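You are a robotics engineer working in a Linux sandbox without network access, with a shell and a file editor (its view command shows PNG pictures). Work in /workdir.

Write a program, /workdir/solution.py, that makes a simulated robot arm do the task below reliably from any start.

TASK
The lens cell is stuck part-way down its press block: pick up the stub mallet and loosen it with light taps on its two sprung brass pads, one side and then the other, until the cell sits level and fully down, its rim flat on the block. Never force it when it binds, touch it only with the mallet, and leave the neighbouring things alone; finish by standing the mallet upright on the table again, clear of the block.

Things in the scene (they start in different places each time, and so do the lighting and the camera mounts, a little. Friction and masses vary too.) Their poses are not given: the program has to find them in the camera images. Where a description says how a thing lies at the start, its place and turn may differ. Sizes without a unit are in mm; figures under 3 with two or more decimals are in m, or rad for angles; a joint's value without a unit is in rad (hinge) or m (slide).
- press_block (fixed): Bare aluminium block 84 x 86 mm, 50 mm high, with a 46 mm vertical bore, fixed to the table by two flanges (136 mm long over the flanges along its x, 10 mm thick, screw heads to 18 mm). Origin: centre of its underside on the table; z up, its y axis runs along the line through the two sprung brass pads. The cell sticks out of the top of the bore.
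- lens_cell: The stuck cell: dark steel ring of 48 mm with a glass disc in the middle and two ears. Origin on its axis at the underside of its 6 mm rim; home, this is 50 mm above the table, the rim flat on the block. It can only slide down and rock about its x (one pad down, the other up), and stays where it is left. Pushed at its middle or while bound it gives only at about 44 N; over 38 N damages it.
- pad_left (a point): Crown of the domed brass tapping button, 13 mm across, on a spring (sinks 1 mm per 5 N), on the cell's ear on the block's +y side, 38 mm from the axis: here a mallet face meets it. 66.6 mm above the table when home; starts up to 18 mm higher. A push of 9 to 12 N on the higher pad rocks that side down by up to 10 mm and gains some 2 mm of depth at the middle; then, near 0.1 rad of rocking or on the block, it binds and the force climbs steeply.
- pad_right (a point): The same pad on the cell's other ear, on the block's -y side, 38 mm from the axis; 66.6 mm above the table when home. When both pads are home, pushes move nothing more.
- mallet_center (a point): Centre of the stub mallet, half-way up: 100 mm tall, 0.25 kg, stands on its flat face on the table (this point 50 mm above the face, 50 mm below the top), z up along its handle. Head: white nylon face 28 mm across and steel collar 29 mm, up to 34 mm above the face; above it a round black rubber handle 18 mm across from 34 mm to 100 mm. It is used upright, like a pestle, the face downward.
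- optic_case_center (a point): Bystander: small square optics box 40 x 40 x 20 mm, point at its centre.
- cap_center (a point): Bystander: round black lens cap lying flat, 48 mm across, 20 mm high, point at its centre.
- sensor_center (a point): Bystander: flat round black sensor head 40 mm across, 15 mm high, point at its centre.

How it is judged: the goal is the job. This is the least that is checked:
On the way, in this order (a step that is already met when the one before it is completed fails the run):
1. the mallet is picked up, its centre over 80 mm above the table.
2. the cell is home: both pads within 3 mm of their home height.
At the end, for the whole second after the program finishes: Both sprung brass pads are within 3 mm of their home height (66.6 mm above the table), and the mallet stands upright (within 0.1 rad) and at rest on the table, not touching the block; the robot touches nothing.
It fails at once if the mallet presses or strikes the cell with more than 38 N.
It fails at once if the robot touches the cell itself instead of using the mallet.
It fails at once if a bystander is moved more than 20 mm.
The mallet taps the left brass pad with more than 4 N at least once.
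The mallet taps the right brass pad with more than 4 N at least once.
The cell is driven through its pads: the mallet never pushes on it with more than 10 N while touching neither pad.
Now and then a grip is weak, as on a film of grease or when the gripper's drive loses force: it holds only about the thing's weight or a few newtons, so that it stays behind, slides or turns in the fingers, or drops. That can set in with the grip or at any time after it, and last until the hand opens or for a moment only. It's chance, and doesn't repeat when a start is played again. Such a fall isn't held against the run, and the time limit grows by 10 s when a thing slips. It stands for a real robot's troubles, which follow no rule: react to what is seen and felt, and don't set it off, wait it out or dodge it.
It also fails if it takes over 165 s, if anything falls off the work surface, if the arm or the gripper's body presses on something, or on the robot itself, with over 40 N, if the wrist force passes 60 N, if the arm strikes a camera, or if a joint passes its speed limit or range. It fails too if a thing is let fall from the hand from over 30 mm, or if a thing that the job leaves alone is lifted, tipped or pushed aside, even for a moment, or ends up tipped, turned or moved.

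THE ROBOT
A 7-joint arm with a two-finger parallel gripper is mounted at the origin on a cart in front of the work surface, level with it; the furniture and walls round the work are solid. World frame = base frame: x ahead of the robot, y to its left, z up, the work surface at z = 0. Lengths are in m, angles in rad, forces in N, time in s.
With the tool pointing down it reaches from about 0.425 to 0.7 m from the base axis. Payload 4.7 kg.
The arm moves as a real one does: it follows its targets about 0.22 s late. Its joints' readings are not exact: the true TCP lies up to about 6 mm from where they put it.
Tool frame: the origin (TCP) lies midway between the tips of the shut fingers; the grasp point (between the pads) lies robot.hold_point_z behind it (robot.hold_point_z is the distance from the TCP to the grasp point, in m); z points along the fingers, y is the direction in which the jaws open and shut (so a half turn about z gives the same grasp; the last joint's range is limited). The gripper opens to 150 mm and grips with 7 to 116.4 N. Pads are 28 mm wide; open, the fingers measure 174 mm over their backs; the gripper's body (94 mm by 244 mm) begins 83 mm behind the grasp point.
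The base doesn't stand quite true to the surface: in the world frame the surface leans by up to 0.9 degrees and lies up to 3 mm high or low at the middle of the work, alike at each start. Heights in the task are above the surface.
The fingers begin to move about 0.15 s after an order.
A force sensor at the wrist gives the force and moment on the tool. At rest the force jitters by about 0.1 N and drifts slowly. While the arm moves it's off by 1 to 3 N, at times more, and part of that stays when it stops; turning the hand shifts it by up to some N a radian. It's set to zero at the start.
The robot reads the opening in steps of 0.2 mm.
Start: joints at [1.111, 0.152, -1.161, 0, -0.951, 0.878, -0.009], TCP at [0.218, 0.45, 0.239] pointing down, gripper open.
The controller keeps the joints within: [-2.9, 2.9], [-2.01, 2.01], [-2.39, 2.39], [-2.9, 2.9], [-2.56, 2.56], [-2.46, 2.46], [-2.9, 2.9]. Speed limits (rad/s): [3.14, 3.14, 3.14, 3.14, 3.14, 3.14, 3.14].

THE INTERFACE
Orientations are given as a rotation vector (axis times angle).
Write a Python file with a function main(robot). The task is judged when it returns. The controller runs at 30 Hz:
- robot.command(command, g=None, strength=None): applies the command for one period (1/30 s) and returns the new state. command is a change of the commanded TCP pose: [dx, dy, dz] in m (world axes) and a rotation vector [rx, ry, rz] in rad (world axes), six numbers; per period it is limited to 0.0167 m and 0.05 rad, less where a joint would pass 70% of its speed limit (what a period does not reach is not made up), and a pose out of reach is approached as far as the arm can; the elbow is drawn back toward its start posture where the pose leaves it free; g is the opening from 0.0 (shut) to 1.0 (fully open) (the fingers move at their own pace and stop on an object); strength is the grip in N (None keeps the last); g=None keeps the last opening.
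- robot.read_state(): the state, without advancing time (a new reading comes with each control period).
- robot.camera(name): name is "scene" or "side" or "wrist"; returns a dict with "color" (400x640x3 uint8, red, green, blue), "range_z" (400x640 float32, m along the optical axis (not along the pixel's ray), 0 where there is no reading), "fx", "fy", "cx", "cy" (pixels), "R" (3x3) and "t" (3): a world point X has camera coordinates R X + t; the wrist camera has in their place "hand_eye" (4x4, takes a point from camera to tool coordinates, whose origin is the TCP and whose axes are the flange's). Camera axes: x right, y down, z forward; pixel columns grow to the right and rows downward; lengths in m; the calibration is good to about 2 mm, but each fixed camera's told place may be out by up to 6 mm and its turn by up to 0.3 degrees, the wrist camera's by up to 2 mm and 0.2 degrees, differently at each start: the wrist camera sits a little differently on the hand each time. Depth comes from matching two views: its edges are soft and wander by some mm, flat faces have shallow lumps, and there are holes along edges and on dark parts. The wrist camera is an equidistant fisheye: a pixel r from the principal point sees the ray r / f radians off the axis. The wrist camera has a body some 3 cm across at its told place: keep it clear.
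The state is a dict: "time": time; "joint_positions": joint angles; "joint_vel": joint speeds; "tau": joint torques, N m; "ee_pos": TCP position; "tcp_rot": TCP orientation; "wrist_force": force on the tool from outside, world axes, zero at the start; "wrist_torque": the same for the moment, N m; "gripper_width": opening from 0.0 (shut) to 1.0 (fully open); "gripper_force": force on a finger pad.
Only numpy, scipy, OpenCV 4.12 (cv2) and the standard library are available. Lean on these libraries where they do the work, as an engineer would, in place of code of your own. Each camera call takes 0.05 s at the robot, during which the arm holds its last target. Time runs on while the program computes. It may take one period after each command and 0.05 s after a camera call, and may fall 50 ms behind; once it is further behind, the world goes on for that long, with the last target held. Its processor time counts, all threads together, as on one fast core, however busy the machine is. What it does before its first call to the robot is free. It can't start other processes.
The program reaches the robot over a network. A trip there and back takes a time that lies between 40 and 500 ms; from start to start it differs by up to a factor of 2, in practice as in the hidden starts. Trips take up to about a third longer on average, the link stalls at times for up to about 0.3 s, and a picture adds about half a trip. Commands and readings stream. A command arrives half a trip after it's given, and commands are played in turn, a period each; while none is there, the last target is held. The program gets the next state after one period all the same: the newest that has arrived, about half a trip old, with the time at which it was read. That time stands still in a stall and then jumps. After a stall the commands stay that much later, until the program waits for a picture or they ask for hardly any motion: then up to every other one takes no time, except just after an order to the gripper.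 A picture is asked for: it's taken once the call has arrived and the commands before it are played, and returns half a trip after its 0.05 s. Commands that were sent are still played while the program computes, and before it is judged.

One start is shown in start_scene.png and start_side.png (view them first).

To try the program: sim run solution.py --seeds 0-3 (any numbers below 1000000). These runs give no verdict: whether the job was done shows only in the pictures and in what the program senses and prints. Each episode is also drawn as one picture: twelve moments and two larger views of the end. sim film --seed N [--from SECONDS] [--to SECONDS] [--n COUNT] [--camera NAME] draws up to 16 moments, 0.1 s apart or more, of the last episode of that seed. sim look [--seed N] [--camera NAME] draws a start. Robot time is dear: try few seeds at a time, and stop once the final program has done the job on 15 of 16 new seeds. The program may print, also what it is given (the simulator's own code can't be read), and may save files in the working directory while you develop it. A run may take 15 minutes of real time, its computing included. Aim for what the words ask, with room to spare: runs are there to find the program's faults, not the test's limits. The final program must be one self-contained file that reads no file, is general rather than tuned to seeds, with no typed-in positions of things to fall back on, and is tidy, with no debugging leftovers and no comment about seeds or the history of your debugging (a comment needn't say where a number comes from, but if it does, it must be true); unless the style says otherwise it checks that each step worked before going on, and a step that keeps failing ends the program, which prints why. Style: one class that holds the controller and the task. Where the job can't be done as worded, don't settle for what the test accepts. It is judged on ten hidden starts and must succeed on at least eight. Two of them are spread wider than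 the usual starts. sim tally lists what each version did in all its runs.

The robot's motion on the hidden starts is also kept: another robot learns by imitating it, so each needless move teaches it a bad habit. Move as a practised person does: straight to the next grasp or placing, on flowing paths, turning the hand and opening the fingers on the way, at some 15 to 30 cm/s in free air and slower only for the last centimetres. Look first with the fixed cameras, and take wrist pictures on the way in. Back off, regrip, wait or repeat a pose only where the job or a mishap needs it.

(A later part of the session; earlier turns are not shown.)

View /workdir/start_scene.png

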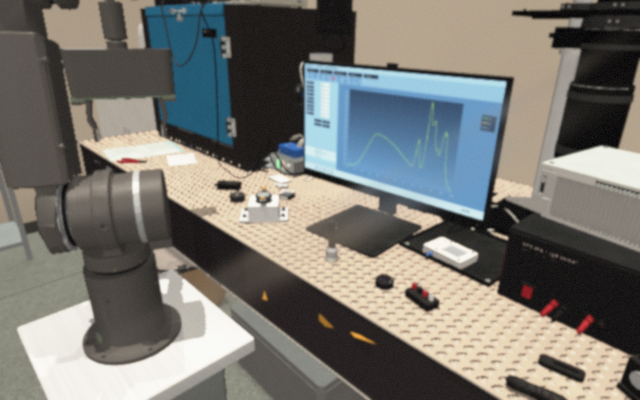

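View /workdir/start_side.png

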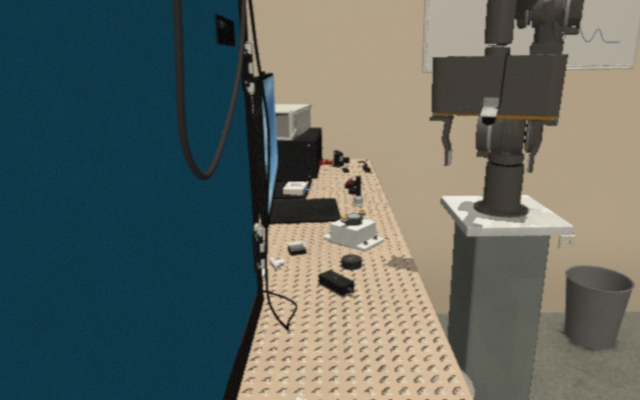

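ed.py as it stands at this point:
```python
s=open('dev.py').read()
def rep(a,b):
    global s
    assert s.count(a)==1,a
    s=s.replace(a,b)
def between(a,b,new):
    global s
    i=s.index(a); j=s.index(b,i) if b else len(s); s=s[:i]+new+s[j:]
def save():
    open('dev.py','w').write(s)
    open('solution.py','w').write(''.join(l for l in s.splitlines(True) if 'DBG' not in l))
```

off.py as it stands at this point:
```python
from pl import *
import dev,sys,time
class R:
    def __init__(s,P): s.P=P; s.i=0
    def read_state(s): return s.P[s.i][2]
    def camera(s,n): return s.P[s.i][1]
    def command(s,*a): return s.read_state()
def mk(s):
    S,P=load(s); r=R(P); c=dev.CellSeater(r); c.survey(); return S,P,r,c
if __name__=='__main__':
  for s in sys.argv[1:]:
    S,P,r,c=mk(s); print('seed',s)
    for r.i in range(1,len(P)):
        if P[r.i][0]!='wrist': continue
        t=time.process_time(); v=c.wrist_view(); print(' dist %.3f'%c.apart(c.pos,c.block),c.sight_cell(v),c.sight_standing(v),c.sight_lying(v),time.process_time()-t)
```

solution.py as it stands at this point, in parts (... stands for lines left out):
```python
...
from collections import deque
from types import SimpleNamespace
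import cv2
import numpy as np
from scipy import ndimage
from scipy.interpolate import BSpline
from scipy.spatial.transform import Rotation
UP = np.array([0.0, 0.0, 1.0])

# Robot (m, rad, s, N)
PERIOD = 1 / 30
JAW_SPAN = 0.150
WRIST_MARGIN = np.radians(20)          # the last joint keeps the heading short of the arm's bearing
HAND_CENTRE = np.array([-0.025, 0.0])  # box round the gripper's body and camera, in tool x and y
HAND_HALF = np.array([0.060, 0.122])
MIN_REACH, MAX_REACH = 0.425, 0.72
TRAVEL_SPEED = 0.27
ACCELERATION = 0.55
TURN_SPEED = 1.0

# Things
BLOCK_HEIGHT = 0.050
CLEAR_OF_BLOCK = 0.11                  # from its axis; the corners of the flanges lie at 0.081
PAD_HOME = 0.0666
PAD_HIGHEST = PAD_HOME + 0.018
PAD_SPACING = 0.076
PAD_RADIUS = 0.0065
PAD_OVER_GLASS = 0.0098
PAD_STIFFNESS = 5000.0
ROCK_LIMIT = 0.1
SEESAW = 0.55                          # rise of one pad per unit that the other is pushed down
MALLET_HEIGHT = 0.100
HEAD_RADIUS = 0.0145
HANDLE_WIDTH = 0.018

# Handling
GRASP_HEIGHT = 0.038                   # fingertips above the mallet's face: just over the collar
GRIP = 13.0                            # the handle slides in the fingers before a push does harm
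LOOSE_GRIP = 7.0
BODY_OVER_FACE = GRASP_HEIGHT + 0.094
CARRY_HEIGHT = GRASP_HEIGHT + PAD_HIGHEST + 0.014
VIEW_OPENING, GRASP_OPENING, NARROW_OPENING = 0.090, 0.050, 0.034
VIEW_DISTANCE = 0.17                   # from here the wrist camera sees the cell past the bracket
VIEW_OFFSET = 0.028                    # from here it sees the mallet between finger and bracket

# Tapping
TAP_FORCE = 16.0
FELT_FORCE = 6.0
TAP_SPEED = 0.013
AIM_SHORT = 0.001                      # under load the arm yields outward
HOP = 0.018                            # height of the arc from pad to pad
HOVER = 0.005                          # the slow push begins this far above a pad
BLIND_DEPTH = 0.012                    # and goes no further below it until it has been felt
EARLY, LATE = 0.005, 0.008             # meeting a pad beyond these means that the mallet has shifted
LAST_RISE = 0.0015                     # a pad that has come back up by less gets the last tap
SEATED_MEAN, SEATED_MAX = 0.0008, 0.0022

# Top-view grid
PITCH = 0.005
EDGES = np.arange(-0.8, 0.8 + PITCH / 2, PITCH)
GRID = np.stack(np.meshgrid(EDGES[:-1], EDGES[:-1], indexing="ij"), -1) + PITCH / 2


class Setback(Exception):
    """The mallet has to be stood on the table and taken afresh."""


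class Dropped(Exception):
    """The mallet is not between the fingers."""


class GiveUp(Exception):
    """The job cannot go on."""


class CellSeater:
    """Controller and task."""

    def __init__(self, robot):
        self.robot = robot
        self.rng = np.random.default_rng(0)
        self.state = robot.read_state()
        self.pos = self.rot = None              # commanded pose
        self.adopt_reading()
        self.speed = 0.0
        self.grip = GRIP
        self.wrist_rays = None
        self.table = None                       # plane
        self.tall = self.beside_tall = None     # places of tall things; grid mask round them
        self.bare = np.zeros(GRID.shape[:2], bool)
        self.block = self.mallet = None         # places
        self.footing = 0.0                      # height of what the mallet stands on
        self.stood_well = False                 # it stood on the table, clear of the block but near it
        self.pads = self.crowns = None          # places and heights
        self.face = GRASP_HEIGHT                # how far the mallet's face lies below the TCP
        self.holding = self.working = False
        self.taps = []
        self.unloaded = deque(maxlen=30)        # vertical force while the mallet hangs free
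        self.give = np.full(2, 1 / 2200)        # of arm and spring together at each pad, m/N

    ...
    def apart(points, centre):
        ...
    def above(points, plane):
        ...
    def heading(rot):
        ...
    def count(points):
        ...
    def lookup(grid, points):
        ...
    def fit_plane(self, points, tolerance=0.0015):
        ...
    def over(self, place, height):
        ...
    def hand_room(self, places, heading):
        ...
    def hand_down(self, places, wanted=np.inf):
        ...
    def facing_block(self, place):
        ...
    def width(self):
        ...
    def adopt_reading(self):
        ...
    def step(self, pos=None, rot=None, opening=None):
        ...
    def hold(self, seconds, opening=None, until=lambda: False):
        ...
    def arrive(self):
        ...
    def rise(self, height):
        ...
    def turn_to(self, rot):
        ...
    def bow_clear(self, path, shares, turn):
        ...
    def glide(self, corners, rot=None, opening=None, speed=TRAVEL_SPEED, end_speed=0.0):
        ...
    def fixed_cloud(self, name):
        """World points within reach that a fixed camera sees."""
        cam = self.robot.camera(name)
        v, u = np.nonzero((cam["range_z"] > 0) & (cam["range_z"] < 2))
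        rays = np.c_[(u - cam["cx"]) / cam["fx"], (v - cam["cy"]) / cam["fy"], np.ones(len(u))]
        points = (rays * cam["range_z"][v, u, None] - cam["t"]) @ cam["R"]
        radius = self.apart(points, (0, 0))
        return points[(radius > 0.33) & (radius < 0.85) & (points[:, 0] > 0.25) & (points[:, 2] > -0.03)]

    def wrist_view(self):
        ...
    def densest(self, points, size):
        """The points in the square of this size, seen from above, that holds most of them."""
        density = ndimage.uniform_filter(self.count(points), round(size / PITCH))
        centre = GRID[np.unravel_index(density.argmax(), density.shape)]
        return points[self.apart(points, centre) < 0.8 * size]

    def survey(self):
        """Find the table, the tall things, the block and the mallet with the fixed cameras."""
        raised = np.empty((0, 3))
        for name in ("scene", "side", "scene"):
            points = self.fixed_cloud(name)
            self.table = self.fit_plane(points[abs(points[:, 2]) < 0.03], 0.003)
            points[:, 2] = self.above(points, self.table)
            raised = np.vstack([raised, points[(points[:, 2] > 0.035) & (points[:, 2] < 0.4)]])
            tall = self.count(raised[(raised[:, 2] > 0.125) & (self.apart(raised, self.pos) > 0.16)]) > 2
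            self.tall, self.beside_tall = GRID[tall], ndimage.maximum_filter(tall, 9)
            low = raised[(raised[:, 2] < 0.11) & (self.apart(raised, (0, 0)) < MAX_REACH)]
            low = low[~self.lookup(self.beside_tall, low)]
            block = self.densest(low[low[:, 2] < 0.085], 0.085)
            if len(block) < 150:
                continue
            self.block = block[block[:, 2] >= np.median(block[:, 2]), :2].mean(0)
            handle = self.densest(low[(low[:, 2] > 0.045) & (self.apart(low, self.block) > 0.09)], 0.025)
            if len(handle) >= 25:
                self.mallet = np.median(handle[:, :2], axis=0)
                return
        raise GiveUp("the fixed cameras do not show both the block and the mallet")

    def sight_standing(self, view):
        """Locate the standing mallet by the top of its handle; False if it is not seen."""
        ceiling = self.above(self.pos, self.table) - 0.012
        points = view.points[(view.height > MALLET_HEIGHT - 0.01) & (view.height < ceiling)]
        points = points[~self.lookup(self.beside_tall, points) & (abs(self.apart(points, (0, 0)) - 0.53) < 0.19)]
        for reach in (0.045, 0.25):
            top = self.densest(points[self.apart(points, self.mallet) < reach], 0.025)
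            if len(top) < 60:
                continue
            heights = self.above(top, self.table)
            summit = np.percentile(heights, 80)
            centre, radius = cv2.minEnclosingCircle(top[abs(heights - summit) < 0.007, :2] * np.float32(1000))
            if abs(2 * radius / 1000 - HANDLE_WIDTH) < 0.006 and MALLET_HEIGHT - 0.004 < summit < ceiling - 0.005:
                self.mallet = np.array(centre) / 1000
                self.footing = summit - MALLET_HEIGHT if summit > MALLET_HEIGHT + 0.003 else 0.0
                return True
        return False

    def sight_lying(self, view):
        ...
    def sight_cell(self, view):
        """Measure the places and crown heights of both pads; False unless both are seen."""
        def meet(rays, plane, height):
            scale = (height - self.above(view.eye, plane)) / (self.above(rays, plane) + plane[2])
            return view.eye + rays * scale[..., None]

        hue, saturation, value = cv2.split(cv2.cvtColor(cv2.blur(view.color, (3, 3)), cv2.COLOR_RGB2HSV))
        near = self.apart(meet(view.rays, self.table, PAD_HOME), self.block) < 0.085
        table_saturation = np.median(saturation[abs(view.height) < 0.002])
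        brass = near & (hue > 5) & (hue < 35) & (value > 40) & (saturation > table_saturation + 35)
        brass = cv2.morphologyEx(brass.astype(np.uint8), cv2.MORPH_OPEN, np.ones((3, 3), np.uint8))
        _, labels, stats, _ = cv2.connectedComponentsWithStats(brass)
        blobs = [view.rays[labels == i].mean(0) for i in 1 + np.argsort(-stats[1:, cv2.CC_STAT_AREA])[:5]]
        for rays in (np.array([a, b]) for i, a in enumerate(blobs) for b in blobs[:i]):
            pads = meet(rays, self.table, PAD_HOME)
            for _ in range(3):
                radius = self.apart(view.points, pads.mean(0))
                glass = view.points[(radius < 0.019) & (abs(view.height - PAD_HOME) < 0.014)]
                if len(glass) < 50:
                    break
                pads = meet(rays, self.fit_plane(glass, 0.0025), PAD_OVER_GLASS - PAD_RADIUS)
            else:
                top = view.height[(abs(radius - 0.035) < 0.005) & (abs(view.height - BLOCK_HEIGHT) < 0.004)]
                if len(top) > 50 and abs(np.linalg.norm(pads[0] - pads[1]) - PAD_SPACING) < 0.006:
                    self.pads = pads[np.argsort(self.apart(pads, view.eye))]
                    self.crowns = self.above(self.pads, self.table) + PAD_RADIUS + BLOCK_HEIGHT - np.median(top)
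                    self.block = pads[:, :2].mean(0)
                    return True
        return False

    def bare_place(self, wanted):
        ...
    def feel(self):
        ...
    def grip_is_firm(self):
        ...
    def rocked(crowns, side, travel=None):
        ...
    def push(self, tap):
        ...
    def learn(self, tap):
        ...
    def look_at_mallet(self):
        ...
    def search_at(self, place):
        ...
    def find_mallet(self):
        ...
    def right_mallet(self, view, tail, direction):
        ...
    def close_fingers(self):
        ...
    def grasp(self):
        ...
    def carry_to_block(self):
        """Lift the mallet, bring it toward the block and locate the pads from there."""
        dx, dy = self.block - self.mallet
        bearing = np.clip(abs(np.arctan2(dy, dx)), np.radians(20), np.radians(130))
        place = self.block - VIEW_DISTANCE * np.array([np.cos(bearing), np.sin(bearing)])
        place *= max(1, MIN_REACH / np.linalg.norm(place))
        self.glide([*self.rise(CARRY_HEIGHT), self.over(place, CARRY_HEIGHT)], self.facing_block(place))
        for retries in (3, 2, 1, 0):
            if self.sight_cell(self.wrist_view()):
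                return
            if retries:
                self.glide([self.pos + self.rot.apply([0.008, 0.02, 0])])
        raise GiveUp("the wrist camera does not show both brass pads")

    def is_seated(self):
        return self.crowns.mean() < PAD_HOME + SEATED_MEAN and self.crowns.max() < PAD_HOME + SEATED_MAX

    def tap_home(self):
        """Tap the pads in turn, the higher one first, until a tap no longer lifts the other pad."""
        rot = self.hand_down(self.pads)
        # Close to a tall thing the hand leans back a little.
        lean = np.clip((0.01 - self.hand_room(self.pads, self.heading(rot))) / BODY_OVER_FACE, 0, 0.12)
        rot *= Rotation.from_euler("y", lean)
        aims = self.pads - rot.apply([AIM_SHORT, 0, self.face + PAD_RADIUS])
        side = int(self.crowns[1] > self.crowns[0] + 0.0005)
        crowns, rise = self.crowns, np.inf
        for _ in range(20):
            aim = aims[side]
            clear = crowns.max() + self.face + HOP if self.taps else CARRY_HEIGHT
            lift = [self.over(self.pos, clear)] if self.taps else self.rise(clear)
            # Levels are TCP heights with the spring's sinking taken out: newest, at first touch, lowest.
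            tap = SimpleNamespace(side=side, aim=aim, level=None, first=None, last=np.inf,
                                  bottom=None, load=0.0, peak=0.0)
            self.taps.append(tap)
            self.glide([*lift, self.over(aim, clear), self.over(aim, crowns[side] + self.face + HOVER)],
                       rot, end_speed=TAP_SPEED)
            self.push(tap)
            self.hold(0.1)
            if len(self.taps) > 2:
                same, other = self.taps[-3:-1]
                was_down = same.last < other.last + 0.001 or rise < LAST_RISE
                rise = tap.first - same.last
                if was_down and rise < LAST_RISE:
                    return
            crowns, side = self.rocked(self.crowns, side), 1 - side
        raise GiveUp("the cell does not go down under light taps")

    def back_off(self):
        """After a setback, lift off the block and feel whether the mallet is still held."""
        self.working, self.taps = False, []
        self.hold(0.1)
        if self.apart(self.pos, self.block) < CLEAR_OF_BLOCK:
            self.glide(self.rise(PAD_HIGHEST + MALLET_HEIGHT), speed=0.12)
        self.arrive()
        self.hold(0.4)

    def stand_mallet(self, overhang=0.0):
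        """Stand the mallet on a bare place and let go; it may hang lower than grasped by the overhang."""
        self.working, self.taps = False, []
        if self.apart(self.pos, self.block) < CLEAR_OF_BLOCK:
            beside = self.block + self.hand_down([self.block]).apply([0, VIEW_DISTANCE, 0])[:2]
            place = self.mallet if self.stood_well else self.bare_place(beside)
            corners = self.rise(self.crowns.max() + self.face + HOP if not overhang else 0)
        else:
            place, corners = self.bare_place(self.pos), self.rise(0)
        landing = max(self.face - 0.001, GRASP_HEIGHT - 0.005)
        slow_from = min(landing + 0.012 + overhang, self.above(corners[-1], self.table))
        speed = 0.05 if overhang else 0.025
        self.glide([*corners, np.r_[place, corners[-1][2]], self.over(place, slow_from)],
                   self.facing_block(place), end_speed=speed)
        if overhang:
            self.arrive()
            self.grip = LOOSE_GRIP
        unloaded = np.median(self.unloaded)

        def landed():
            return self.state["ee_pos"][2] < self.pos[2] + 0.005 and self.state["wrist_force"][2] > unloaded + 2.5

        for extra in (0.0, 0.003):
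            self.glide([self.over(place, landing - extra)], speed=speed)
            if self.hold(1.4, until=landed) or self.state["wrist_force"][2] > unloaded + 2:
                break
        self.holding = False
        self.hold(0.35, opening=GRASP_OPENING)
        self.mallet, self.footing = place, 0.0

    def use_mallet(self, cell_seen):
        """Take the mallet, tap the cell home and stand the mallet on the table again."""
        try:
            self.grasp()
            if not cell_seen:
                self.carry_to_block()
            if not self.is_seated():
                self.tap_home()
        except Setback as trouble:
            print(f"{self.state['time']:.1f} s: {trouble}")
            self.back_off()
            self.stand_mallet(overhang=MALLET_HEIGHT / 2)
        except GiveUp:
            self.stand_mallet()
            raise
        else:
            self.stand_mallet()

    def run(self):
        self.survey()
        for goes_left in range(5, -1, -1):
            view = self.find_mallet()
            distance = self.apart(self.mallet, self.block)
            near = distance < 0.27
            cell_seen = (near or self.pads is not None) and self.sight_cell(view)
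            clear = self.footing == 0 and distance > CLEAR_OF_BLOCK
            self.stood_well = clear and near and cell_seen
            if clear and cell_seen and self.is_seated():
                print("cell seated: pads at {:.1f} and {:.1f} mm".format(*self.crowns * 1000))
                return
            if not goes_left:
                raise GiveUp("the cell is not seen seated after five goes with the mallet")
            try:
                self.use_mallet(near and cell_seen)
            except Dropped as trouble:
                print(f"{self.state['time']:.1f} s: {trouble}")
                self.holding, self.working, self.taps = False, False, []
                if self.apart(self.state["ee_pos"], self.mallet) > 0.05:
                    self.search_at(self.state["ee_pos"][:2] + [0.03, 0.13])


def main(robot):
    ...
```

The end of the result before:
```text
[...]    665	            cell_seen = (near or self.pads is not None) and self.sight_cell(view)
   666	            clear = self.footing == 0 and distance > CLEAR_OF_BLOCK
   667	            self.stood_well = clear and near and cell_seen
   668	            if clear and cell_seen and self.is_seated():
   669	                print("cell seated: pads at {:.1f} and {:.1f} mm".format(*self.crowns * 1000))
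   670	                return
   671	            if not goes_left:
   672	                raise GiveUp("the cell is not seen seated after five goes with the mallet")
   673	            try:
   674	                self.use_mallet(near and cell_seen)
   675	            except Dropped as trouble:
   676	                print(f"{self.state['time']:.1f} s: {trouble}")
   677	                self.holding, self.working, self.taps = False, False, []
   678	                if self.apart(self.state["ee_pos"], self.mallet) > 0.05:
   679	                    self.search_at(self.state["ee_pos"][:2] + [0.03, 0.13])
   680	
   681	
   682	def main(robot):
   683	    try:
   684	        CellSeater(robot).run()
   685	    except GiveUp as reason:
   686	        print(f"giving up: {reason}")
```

```bash
cd /workdir; python3 - <<'E'
import ed,re
from ed import *
rep("GRIP = 13.0 ","GRIP = 11.5 ")
rep("CLEAR_OF_BLOCK = 0.11 ","CLEAR_OF_BLOCK = 0.125")
rep("CARRY_HEIGHT = GRASP_HEIGHT + PAD_HIGHEST + 0.014","CARRY_HEIGHT = GRASP_HEIGHT + PAD_HIGHEST + 0.03  # clears the pads even if the mallet has slid")
rep("MIN_REACH, MAX_REACH = 0.425, 0.72","MIN_REACH = 0.425\nNEAREST, FARTHEST = 0.33, 0.72         # things are looked for this far from the base")
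rep("< MAX_REACH)]","< FARTHEST)]")
rep("        return points[(radius > 0.33) & (radius < 0.85) & (points[:, 0] > 0.25) & (points[:, 2] > -0.03)]",
"        within = (radius > NEAREST) & (radius < FARTHEST + HAND_HALF[1])\n        return points[within & (points[:, 0] > 0.25) & (points[:, 2] > -0.03)]")
rep("World points within reach that a fixed camera sees.","World points ahead of the robot and within its reach that a fixed camera sees.")
rep("        points = points[~self.lookup(self.beside_tall, points) & (abs(self.apart(points, (0, 0)) - 0.53) < 0.19)]",
"        out = self.apart(points, (0, 0))\n        points = points[~self.lookup(self.beside_tall, points) & (out > NEAREST) & (out < FARTHEST)]")
rep("The points in the square of this size","The points about the square of this size")
rep("SEATED_MEAN, SEATED_MAX = 0.0008, 0.0022","SEATED_MEAN = 0.0008                   # seated: the pads are seen no higher over home on average\nSEATED_MAX = 0.0022                    # and neither of them higher than this")
rep("        self.holding = self.working = False\n        self.taps","        self.holding = self.working = False     # watch for a drop; for a weak grip too\n        self.taps")
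between("class Setback","    def __init__",'''class CellSeater:
    """Controller and task.

    Readings answer a command almost a second late, so each push is planned to the depth at
    which the cell will bind, and what is felt corrects the plan for the next one.
    """

    class Setback(Exception):
        """The mallet has to be stood on the table and taken afresh."""

    class Dropped(Exception):
        """The mallet is not between the fingers."""

    class GiveUp(Exception):
        """The job cannot go on."""

''')
between("        for retries in (3","    def is_seated",'''        if not self.inspect_cell(self.wrist_view()):
            raise GiveUp("the wrist camera does not show both brass pads")

    def inspect_cell(self, view):
        """Measure the pads in a view; if they are not both seen, step aside for another."""
        for _ in range(3):
            if self.sight_cell(view):
                return True
            self.glide([self.pos + self.rot.apply([0.008, 0.02, 0])])
            view = self.wrist_view()
        return self.sight_cell(view)

''')
between('''        self.working, self.taps = False, []
        if self.apart(self.pos, self.block) < CLEAR_OF_BLOCK:
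            beside''',"        landing = max",'''        height = self.crowns.max() + self.face + HOP if self.taps else CARRY_HEIGHT
        self.working, self.taps = False, []
        if self.apart(self.pos, self.block) > CLEAR_OF_BLOCK:
            place = self.bare_place(self.pos)
        elif self.stood_well:
            place = self.mallet
        else:
            place = self.bare_place(self.block + self.hand_down([self.block]).apply([0, VIEW_DISTANCE, 0])[:2])
        corners = self.rise(height if self.apart(place, self.pos) > 0.02 else 0)
''')
rep('''        self.survey()
''','''        self.survey()
        tapped = False
''')
rep("            cell_seen = (near or self.pads is not None) and self.sight_cell(view)\n",'''            if tapped:
                cell_seen = self.inspect_cell(view)
            else:
                cell_seen = (near or self.pads is not None) and self.sight_cell(view)
''')
rep("                self.use_mallet(near and cell_seen)","                tapped = self.use_mallet(near and cell_seen)")
rep("self.holding, self.working, self.taps = False, False, []","self.holding, self.working, self.taps, tapped = False, False, [], False")
rep('''MALLET_HEIGHT / 2)
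        except''','''MALLET_HEIGHT / 2)
            return False
        except''')
rep('''        else:
            self.stand_mallet()
''','''        self.stand_mallet()
        return True
''')
rep("tap the cell home and stand the mallet on the table again.","tap the cell home and stand the mallet down; False if it broke off.")
rep('''    def run(self):
''','''    def run(self):
        """Work until one wrist picture shows the cell seated and the mallet standing clear."""
''')
ed.s=re.sub(r'(raise|except) (GiveUp|Setback|Dropped)',r'\1 self.\2',ed.s).replace("except self.GiveUp as reason","except CellSeater.GiveUp as reason")
ed.s=ed.s.replace("crowns, rise = self","crowns, rebound = self").replace("or rise < LAST","or rebound < LAST").replace("rise = tap.first","rebound = tap.first").replace("and rise < LAST","and rebound < LAST").replace("len(self.taps), rise)","len(self.taps), rebound)").replace("LAST_RISE = 0.0015   ","LAST_REBOUND = 0.0015").replace("LAST_RISE","LAST_REBOUND")
save()
E
cat > off4.py <<'E'
from off import *
import io,contextlib
for s in sys.argv[1:]:
  with contextlib.redirect_stdout(io.StringIO()):
    S,P,r,c=mk(s); r.i=len(P)-1; v=c.wrist_view(); ok=c.sight_cell(v)
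  if not ok: print(s,'no'); continue
  h,sa,va=cv2.split(cv2.cvtColor(cv2.blur(v.color,(3,3)),cv2.COLOR_RGB2HSV)); u=v.rays/np.linalg.norm(v.rays,axis=2,keepdims=True)
  m=sum(np.linalg.norm(np.cross(u,p-v.eye),axis=2)<.004 for p in c.pads)>0; t=abs(v.height)<.002
  print(s,'thr',np.median(sa[t])+35,'table99',np.percentile(sa[t&(c.apart(v.points,c.block)<.15)],99.5),'brass',np.percentile(sa[m],[10,50]),'hue',h[m].min(),h[m].max(),'v',va[m].min())
E
python3 off4.py 0 1 3 4 5 6 7 8 9 10 11 12 14 15 10{0..7}; awk 'length>115' solution.py; grep -c DBG solution.py
```

```text
0 thr 92.0 table99 62.0 brass [157. 158.] hue 18 20 v 97
1 thr 102.0 table99 77.0 brass [143. 147.] hue 15 17 v 147
3 thr 91.0 table99 66.0 brass [155. 160.] hue 17 20 v 85
4 thr 84.0 table99 63.0 brass [144. 148.] hue 17 23 v 115
5 thr 78.0 table99 75.0 brass [137. 167.] hue 18 29 v 115
6 thr 89.0 table99 64.0 brass [157.7 165. ] hue 18 21 v 91
7 thr 90.0 table99 67.0 brass [141. 149.] hue 19 26 v 132
8 thr 81.0 table99 80.0 brass [145.7 158. ] hue 17 25 v 106
9 thr 95.0 table99 65.0 brass [141.1 148. ] hue 18 19 v 120
10 thr 107.0 table99 81.0 brass [165. 171.] hue 17 20 v 101
11 thr 96.0 table99 70.0 brass [161. 165.] hue 17 19 v 85
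12 thr 82.0 table99 59.0 brass [137. 146.] hue 18 25 v 159
14 thr 103.0 table99 73.0 brass [131.5 142.5] hue 16 18 v 75
15 thr 85.0 table99 68.0 brass [149.9 159. ] hue 17 25 v 88
100 thr 102.0 table99 72.0 brass [146. 149.] hue 17 21 v 118
101 thr 85.0 table99 64.0 brass [157. 163.] hue 18 20 v 76
102 thr 94.0 table99 67.0 brass [151.8 156. ] hue 18 21 v 107
103 thr 81.0 table99 53.0 brass [134. 140.] hue 18 23 v 119
104 thr 90.0 table99 60.0 brass [135. 139.] hue 18 21 v 145
105 thr 90.0 table99 63.0 brass [153. 157.] hue 19 22 v 130
106 thr 93.0 table99 64.0 brass [149. 152.] hue 17 18 v 112
107 thr 90.0 table99 65.0 brass [156.4 158. ] hue 19 20 v 106
0
```

```bash
cd /workdir; python3 - <<'E'
from ed import *
rep("(value > 40) & (saturation > table_saturation + 35)","(value > 35) & (saturation > (table_saturation + BRASS_SATURATION) / 2)")
rep("        brass = near & (hue > 5) & (hue < 35) & (value > 35) & (saturation > (table_saturation + BRASS_SATURATION) / 2)","        brass = near & (hue > 5) & (hue < 35) & (value > 35)\n        brass &= saturation > (table_saturation + BRASS_SATURATION) / 2")
rep("ROCK_LIMIT = 0.1\n","BRASS_SATURATION = 150\nROCK_LIMIT = 0.1\n")
save()
E
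sim run solution.py --seeds 200-207 | grep -v printed
```

```text
seed 200: ran (45.51 s)
  peaks (forces smoothed over 0.04 s; joint_speed as a share of its limit): {'wrist_N': 14.72, 'joint_speed': 0.46}
    cell seated: pads at 67.2 and 66.6 mm
seed 201: ran (33.54 s, 0.07 s of it while the program computed)
  peaks (forces smoothed over 0.04 s; joint_speed as a share of its limit): {'wrist_N': 14.42, 'joint_speed': 0.42}
    cell seated: pads at 67.2 and 65.9 mm
seed 202: ran (41.15 s)
  peaks (forces smoothed over 0.04 s; joint_speed as a share of its limit): {'wrist_N': 15.31, 'joint_speed': 0.4}
    cell seated: pads at 66.6 and 66.4 mm
seed 203: ran (34.59 s, 0.07 s of it while the program computed)
  peaks (forces smoothed over 0.04 s; joint_speed as a share of its limit): {'wrist_N': 16.14, 'joint_speed': 0.51}
    cell seated: pads at 67.2 and 66.3 mm
seed 204: ran (54.81 s)
  peaks (forces smoothed over 0.04 s; joint_speed as a share of its limit): {'wrist_N': 16.58, 'joint_speed': 0.41}
    13.6 s: the mallet did not meet the pad where it should
    cell seated: pads at 67.0 and 66.6 mm
seed 205: ran (34.5 s)
  peaks (forces smoothed over 0.04 s; joint_speed as a share of its limit): {'wrist_N': 16.29, 'joint_speed': 0.48}
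    cell seated: pads at 66.9 and 65.9 mm
seed 206: ran (41.88 s)
  peaks (forces smoothed over 0.04 s; joint_speed as a share of its limit): {'wrist_N': 17.49, 'joint_speed': 0.33}
    cell seated: pads at 66.5 and 67.1 mm
seed 207: ran (40.63 s)
  peaks (forces smoothed over 0.04 s; joint_speed as a share of its limit): {'wrist_N': 14.36, 'joint_speed': 0.45}
    cell seated: pads at 66.5 and 66.8 mm
seed 200 drawn, picture: /workdir/pics/film_55_200.png
seed 201 drawn, picture: /workdir/pics/film_55_201.png
seed 202 drawn, picture: /workdir/pics/film_55_202.png
seed 203 drawn, picture: /workdir/pics/film_55_203.png
seed 204 drawn, picture: /workdir/pics/film_55_204.png
seed 205 drawn, picture: /workdir/pics/film_55_205.png
seed 206 drawn, picture: /workdir/pics/film_55_206.png
seed 207 drawn, picture: /workdir/pics/film_55_207.png
8 run
```

View /workdir/pics/film_55_204.png

```bash
cd /workdir; sim film --seed 204 --from 7.5 --to 14.5 --n 8 --camera side; python3 -c "
import cv2,glob,os
im=cv2.imread(max(glob.glob('pics/part*'),key=os.path.getmtime)); print(im.shape); cv2.imwrite('a.png',cv2.resize(im,None,fx=1.6,fy=1.6,interpolation=cv2.INTER_CUBIC))"; sim run solution.py --seeds 208-215 | grep -v printed
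```

View /workdir/a.png

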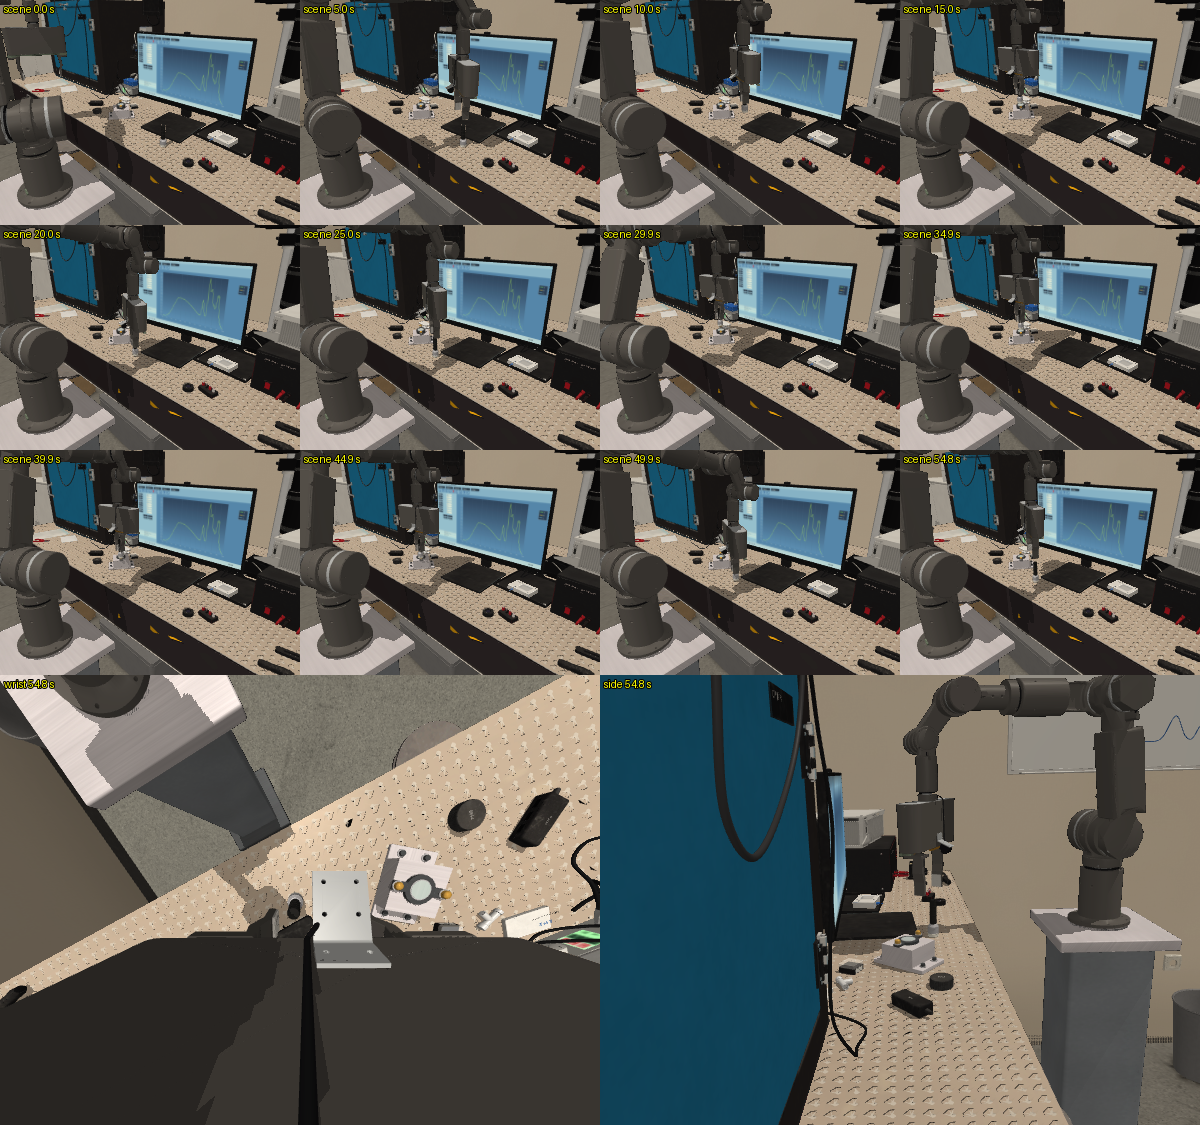

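```text
picture: /workdir/pics/part_5_204.png
(900, 1200, 3)
seed 208: ran (38.73 s)
  peaks (forces smoothed over 0.04 s; joint_speed as a share of its limit): {'wrist_N': 13.83, 'joint_speed': 0.48}
    cell seated: pads at 66.7 and 66.6 mm
seed 209: ran (37.45 s, 0.06 s of it while the program computed)
  peaks (forces smoothed over 0.04 s; joint_speed as a share of its limit): {'wrist_N': 20.07, 'joint_speed': 0.47}
    cell seated: pads at 67.2 and 66.1 mm
seed 210: ran (37.72 s, 0.07 s of it while the program computed)
  peaks (forces smoothed over 0.04 s; joint_speed as a share of its limit): {'wrist_N': 14.87, 'joint_speed': 0.46}
    cell seated: pads at 67.3 and 66.3 mm
seed 211: ran (36.91 s, 0.07 s of it while the program computed)
  peaks (forces smoothed over 0.04 s; joint_speed as a share of its limit): {'wrist_N': 14.38, 'joint_speed': 0.51}
    cell seated: pads at 67.0 and 65.9 mm
seed 212: ran (37.78 s)
  peaks (forces smoothed over 0.04 s; joint_speed as a share of its limit): {'wrist_N': 14.92, 'joint_speed': 0.35}
    cell seated: pads at 67.0 and 66.9 mm
seed 213: ran (42.18 s, 0.05 s of it while the program computed)
  peaks (forces smoothed over 0.04 s; joint_speed as a share of its limit): {'wrist_N': 14.37, 'joint_speed': 0.37}
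    cell seated: pads at 67.5 and 66.1 mm
seed 214: ran (34.23 s, 0.06 s of it while the program computed)
  peaks (forces smoothed over 0.04 s; joint_speed as a share of its limit): {'wrist_N': 17.19, 'joint_speed': 0.43}
    cell seated: pads at 66.9 and 66.9 mm
seed 215: ran (37.07 s, 0.06 s of it while the program computed)
  peaks (forces smoothed over 0.04 s; joint_speed as a share of its limit): {'wrist_N': 14.5, 'joint_speed': 0.4}
    cell seated: pads at 66.6 and 66.1 mm
seed 208 drawn, picture: /workdir/pics/film_63_208.png
seed 209 drawn, picture: /workdir/pics/film_63_209.png
seed 210 drawn, picture: /workdir/pics/film_63_210.png
seed 211 drawn, picture: /workdir/pics/film_63_211.png
seed 212 drawn, picture: /workdir/pics/film_63_212.png
seed 213 drawn, picture: /workdir/pics/film_63_213.png
seed 214 drawn, picture: /workdir/pics/film_63_214.png
seed 215 drawn, picture: /workdir/pics/film_63_215.png
8 run
```

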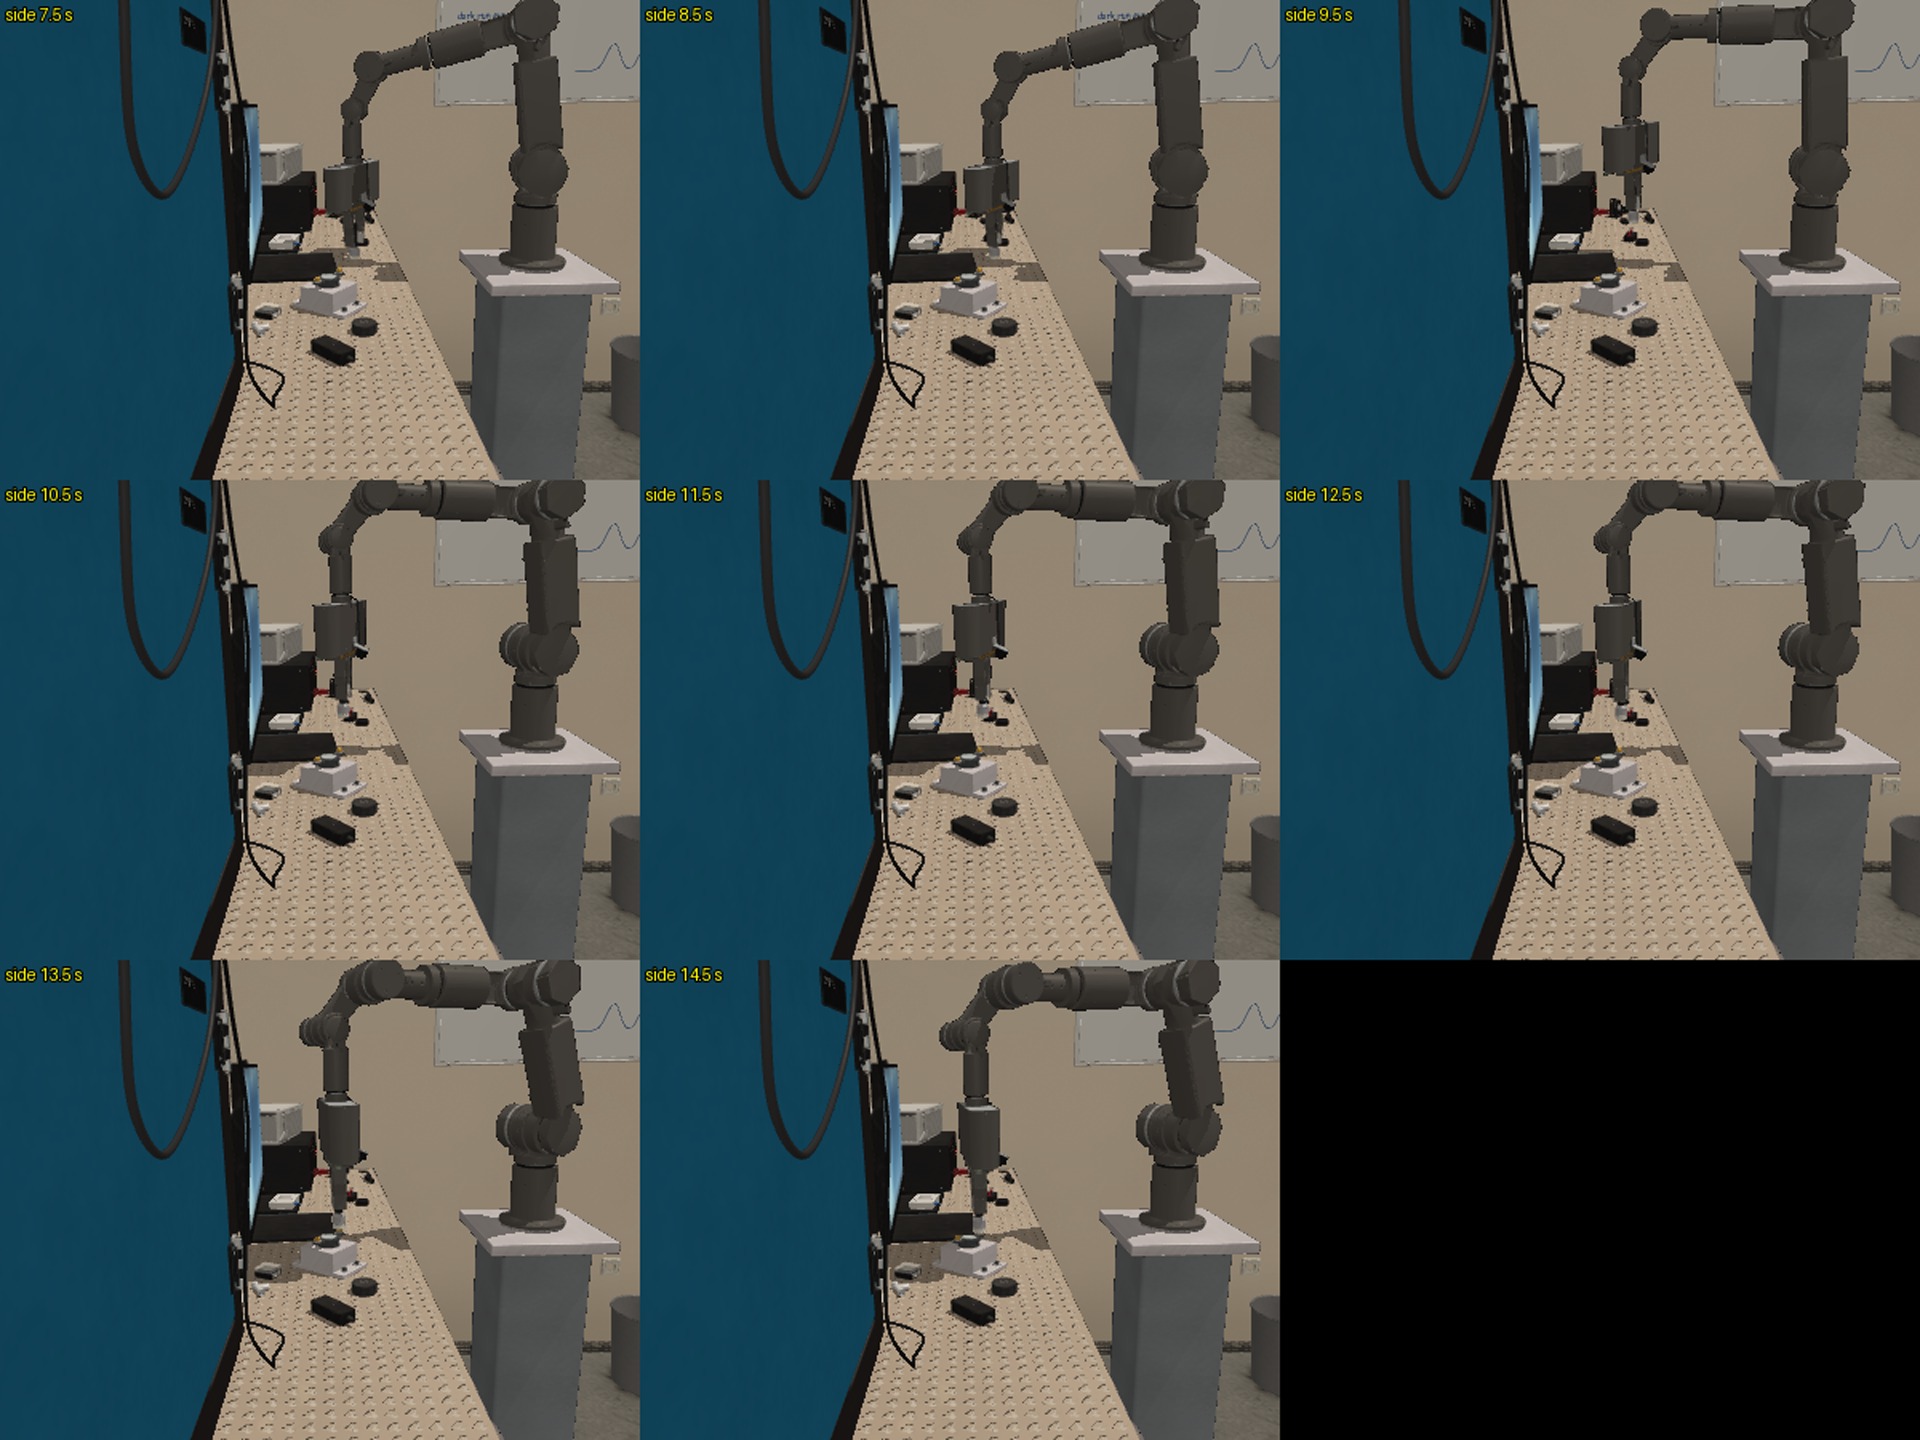

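```bash
cd /workdir; python3 -c "
import cv2,glob,numpy as np
t=[]
for s in range(200,216):
    im=cv2.imread(glob.glob(f'pics/film_*_{s}.png')[0])[860:1030,810:1030]; im=cv2.resize(im,None,fx=2.2,fy=2.2,interpolation=cv2.INTER_CUBIC); cv2.putText(im,str(s),(5,20),0,.7,(0,255,255),2); t.append(im)
cv2.imwrite('a.png',np.vstack([np.hstack(t[i:i+4]) for i in range(0,16,4)]))"; sim tally | tail -30; grep -n -i "dbg\|seed\|open(" solution.py
```

View /workdir/a.png

```text
versions 1-5: 14 runs
version 6, _dev.py: 6 runs, on seeds 3-8; peak wrist force 21 N, highest fall 0 mm, largest shift of a thing to be left alone 0 mm
version 7, _dev.py: 8 runs, on seeds 8-15; peak wrist force 19 N, highest fall 0 mm, largest shift of a thing to be left alone 0 mm
version 8, _dev.py: 1 runs, on seeds 10; peak wrist force 15 N, highest fall 80 mm, largest shift of a thing to be left alone 0 mm
version 9, _dev.py: 1 runs, on seeds 14; peak wrist force 14 N, highest fall 0 mm, largest shift of a thing to be left alone 0 mm
version 10, _dev.py: 1 runs, on seeds 9; peak wrist force 32 N, highest fall 0 mm, largest shift of a thing to be left alone 0 mm
version 11, _dev.py: 1 runs, on seeds 13; peak wrist force 12 N, highest fall 27 mm, largest shift of a thing to be left alone 35 mm
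version 12, _dev.py: 8 runs, on seeds 100-107; peak wrist force 44 N, highest fall 0 mm, largest shift of a thing to be left alone 0 mm
version 13, _dev.py: 4 runs, on seeds 0-1,4,107; peak wrist force 16 N, highest fall 0 mm, largest shift of a thing to be left alone 0 mm
version 14, _dev.py: 1 runs, on seeds 4; peak wrist force 15 N, highest fall 0 mm, largest shift of a thing to be left alone 0 mm
version 15, _dev.py: 1 runs, on seeds 102; peak wrist force 14 N, highest fall 0 mm, largest shift of a thing to be left alone 0 mm
version 16, _dev.py: 1 runs, on seeds 105; peak wrist force 14 N, highest fall 82 mm, largest shift of a thing to be left alone 0 mm
version 17, solution.py as it stands: 16 runs, on seeds 200-215; peak wrist force 20 N, highest fall 0 mm, largest shift of a thing to be left alone 0 mm
```

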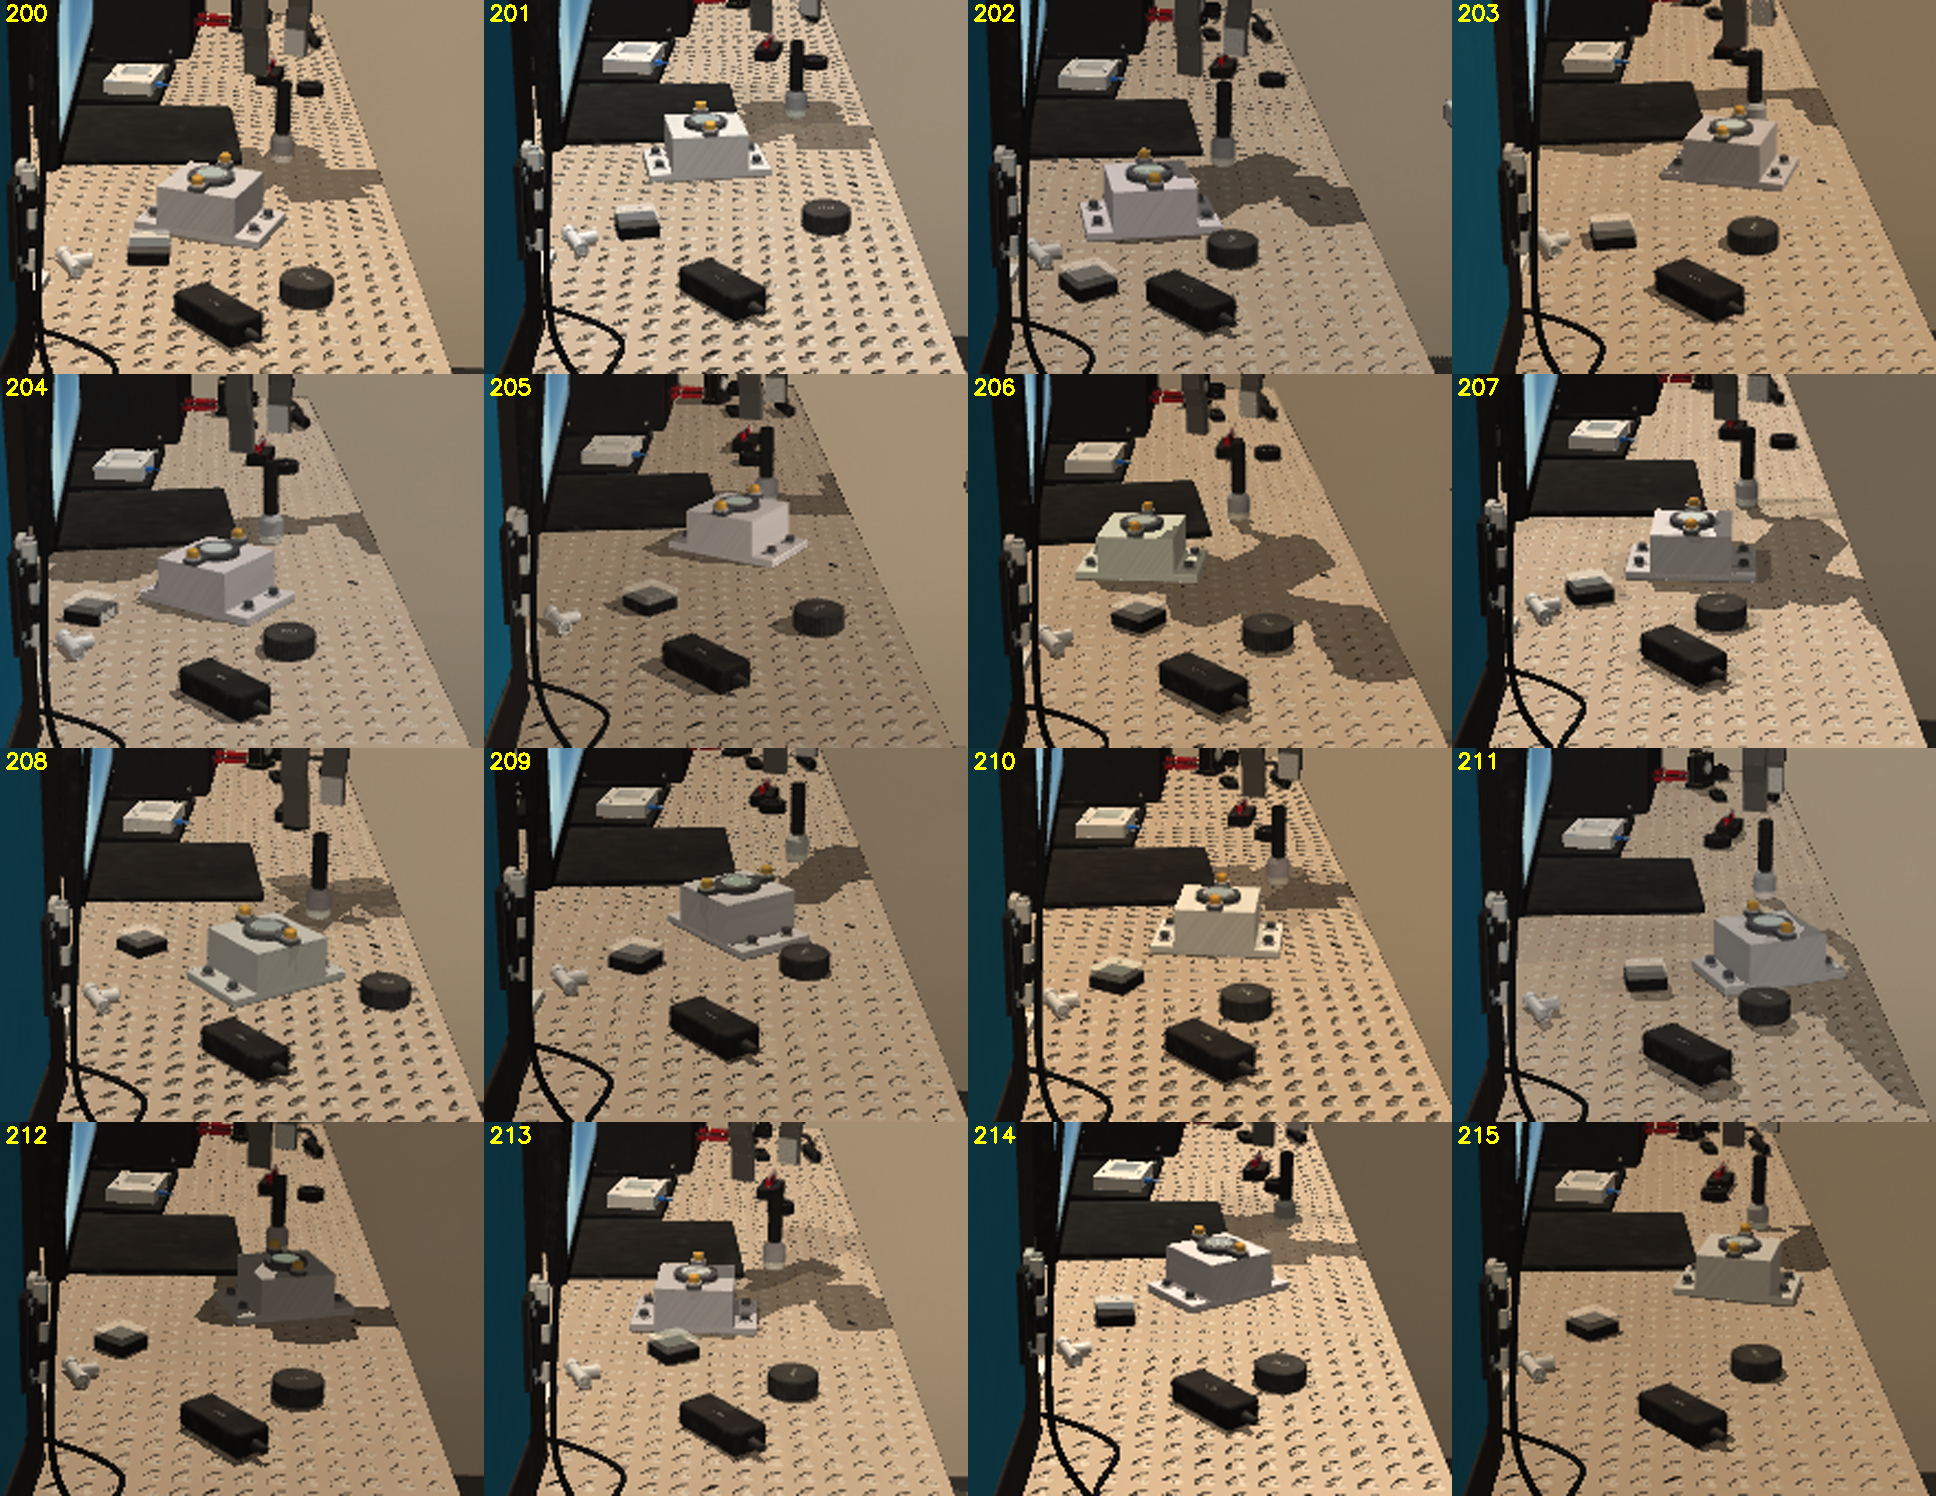

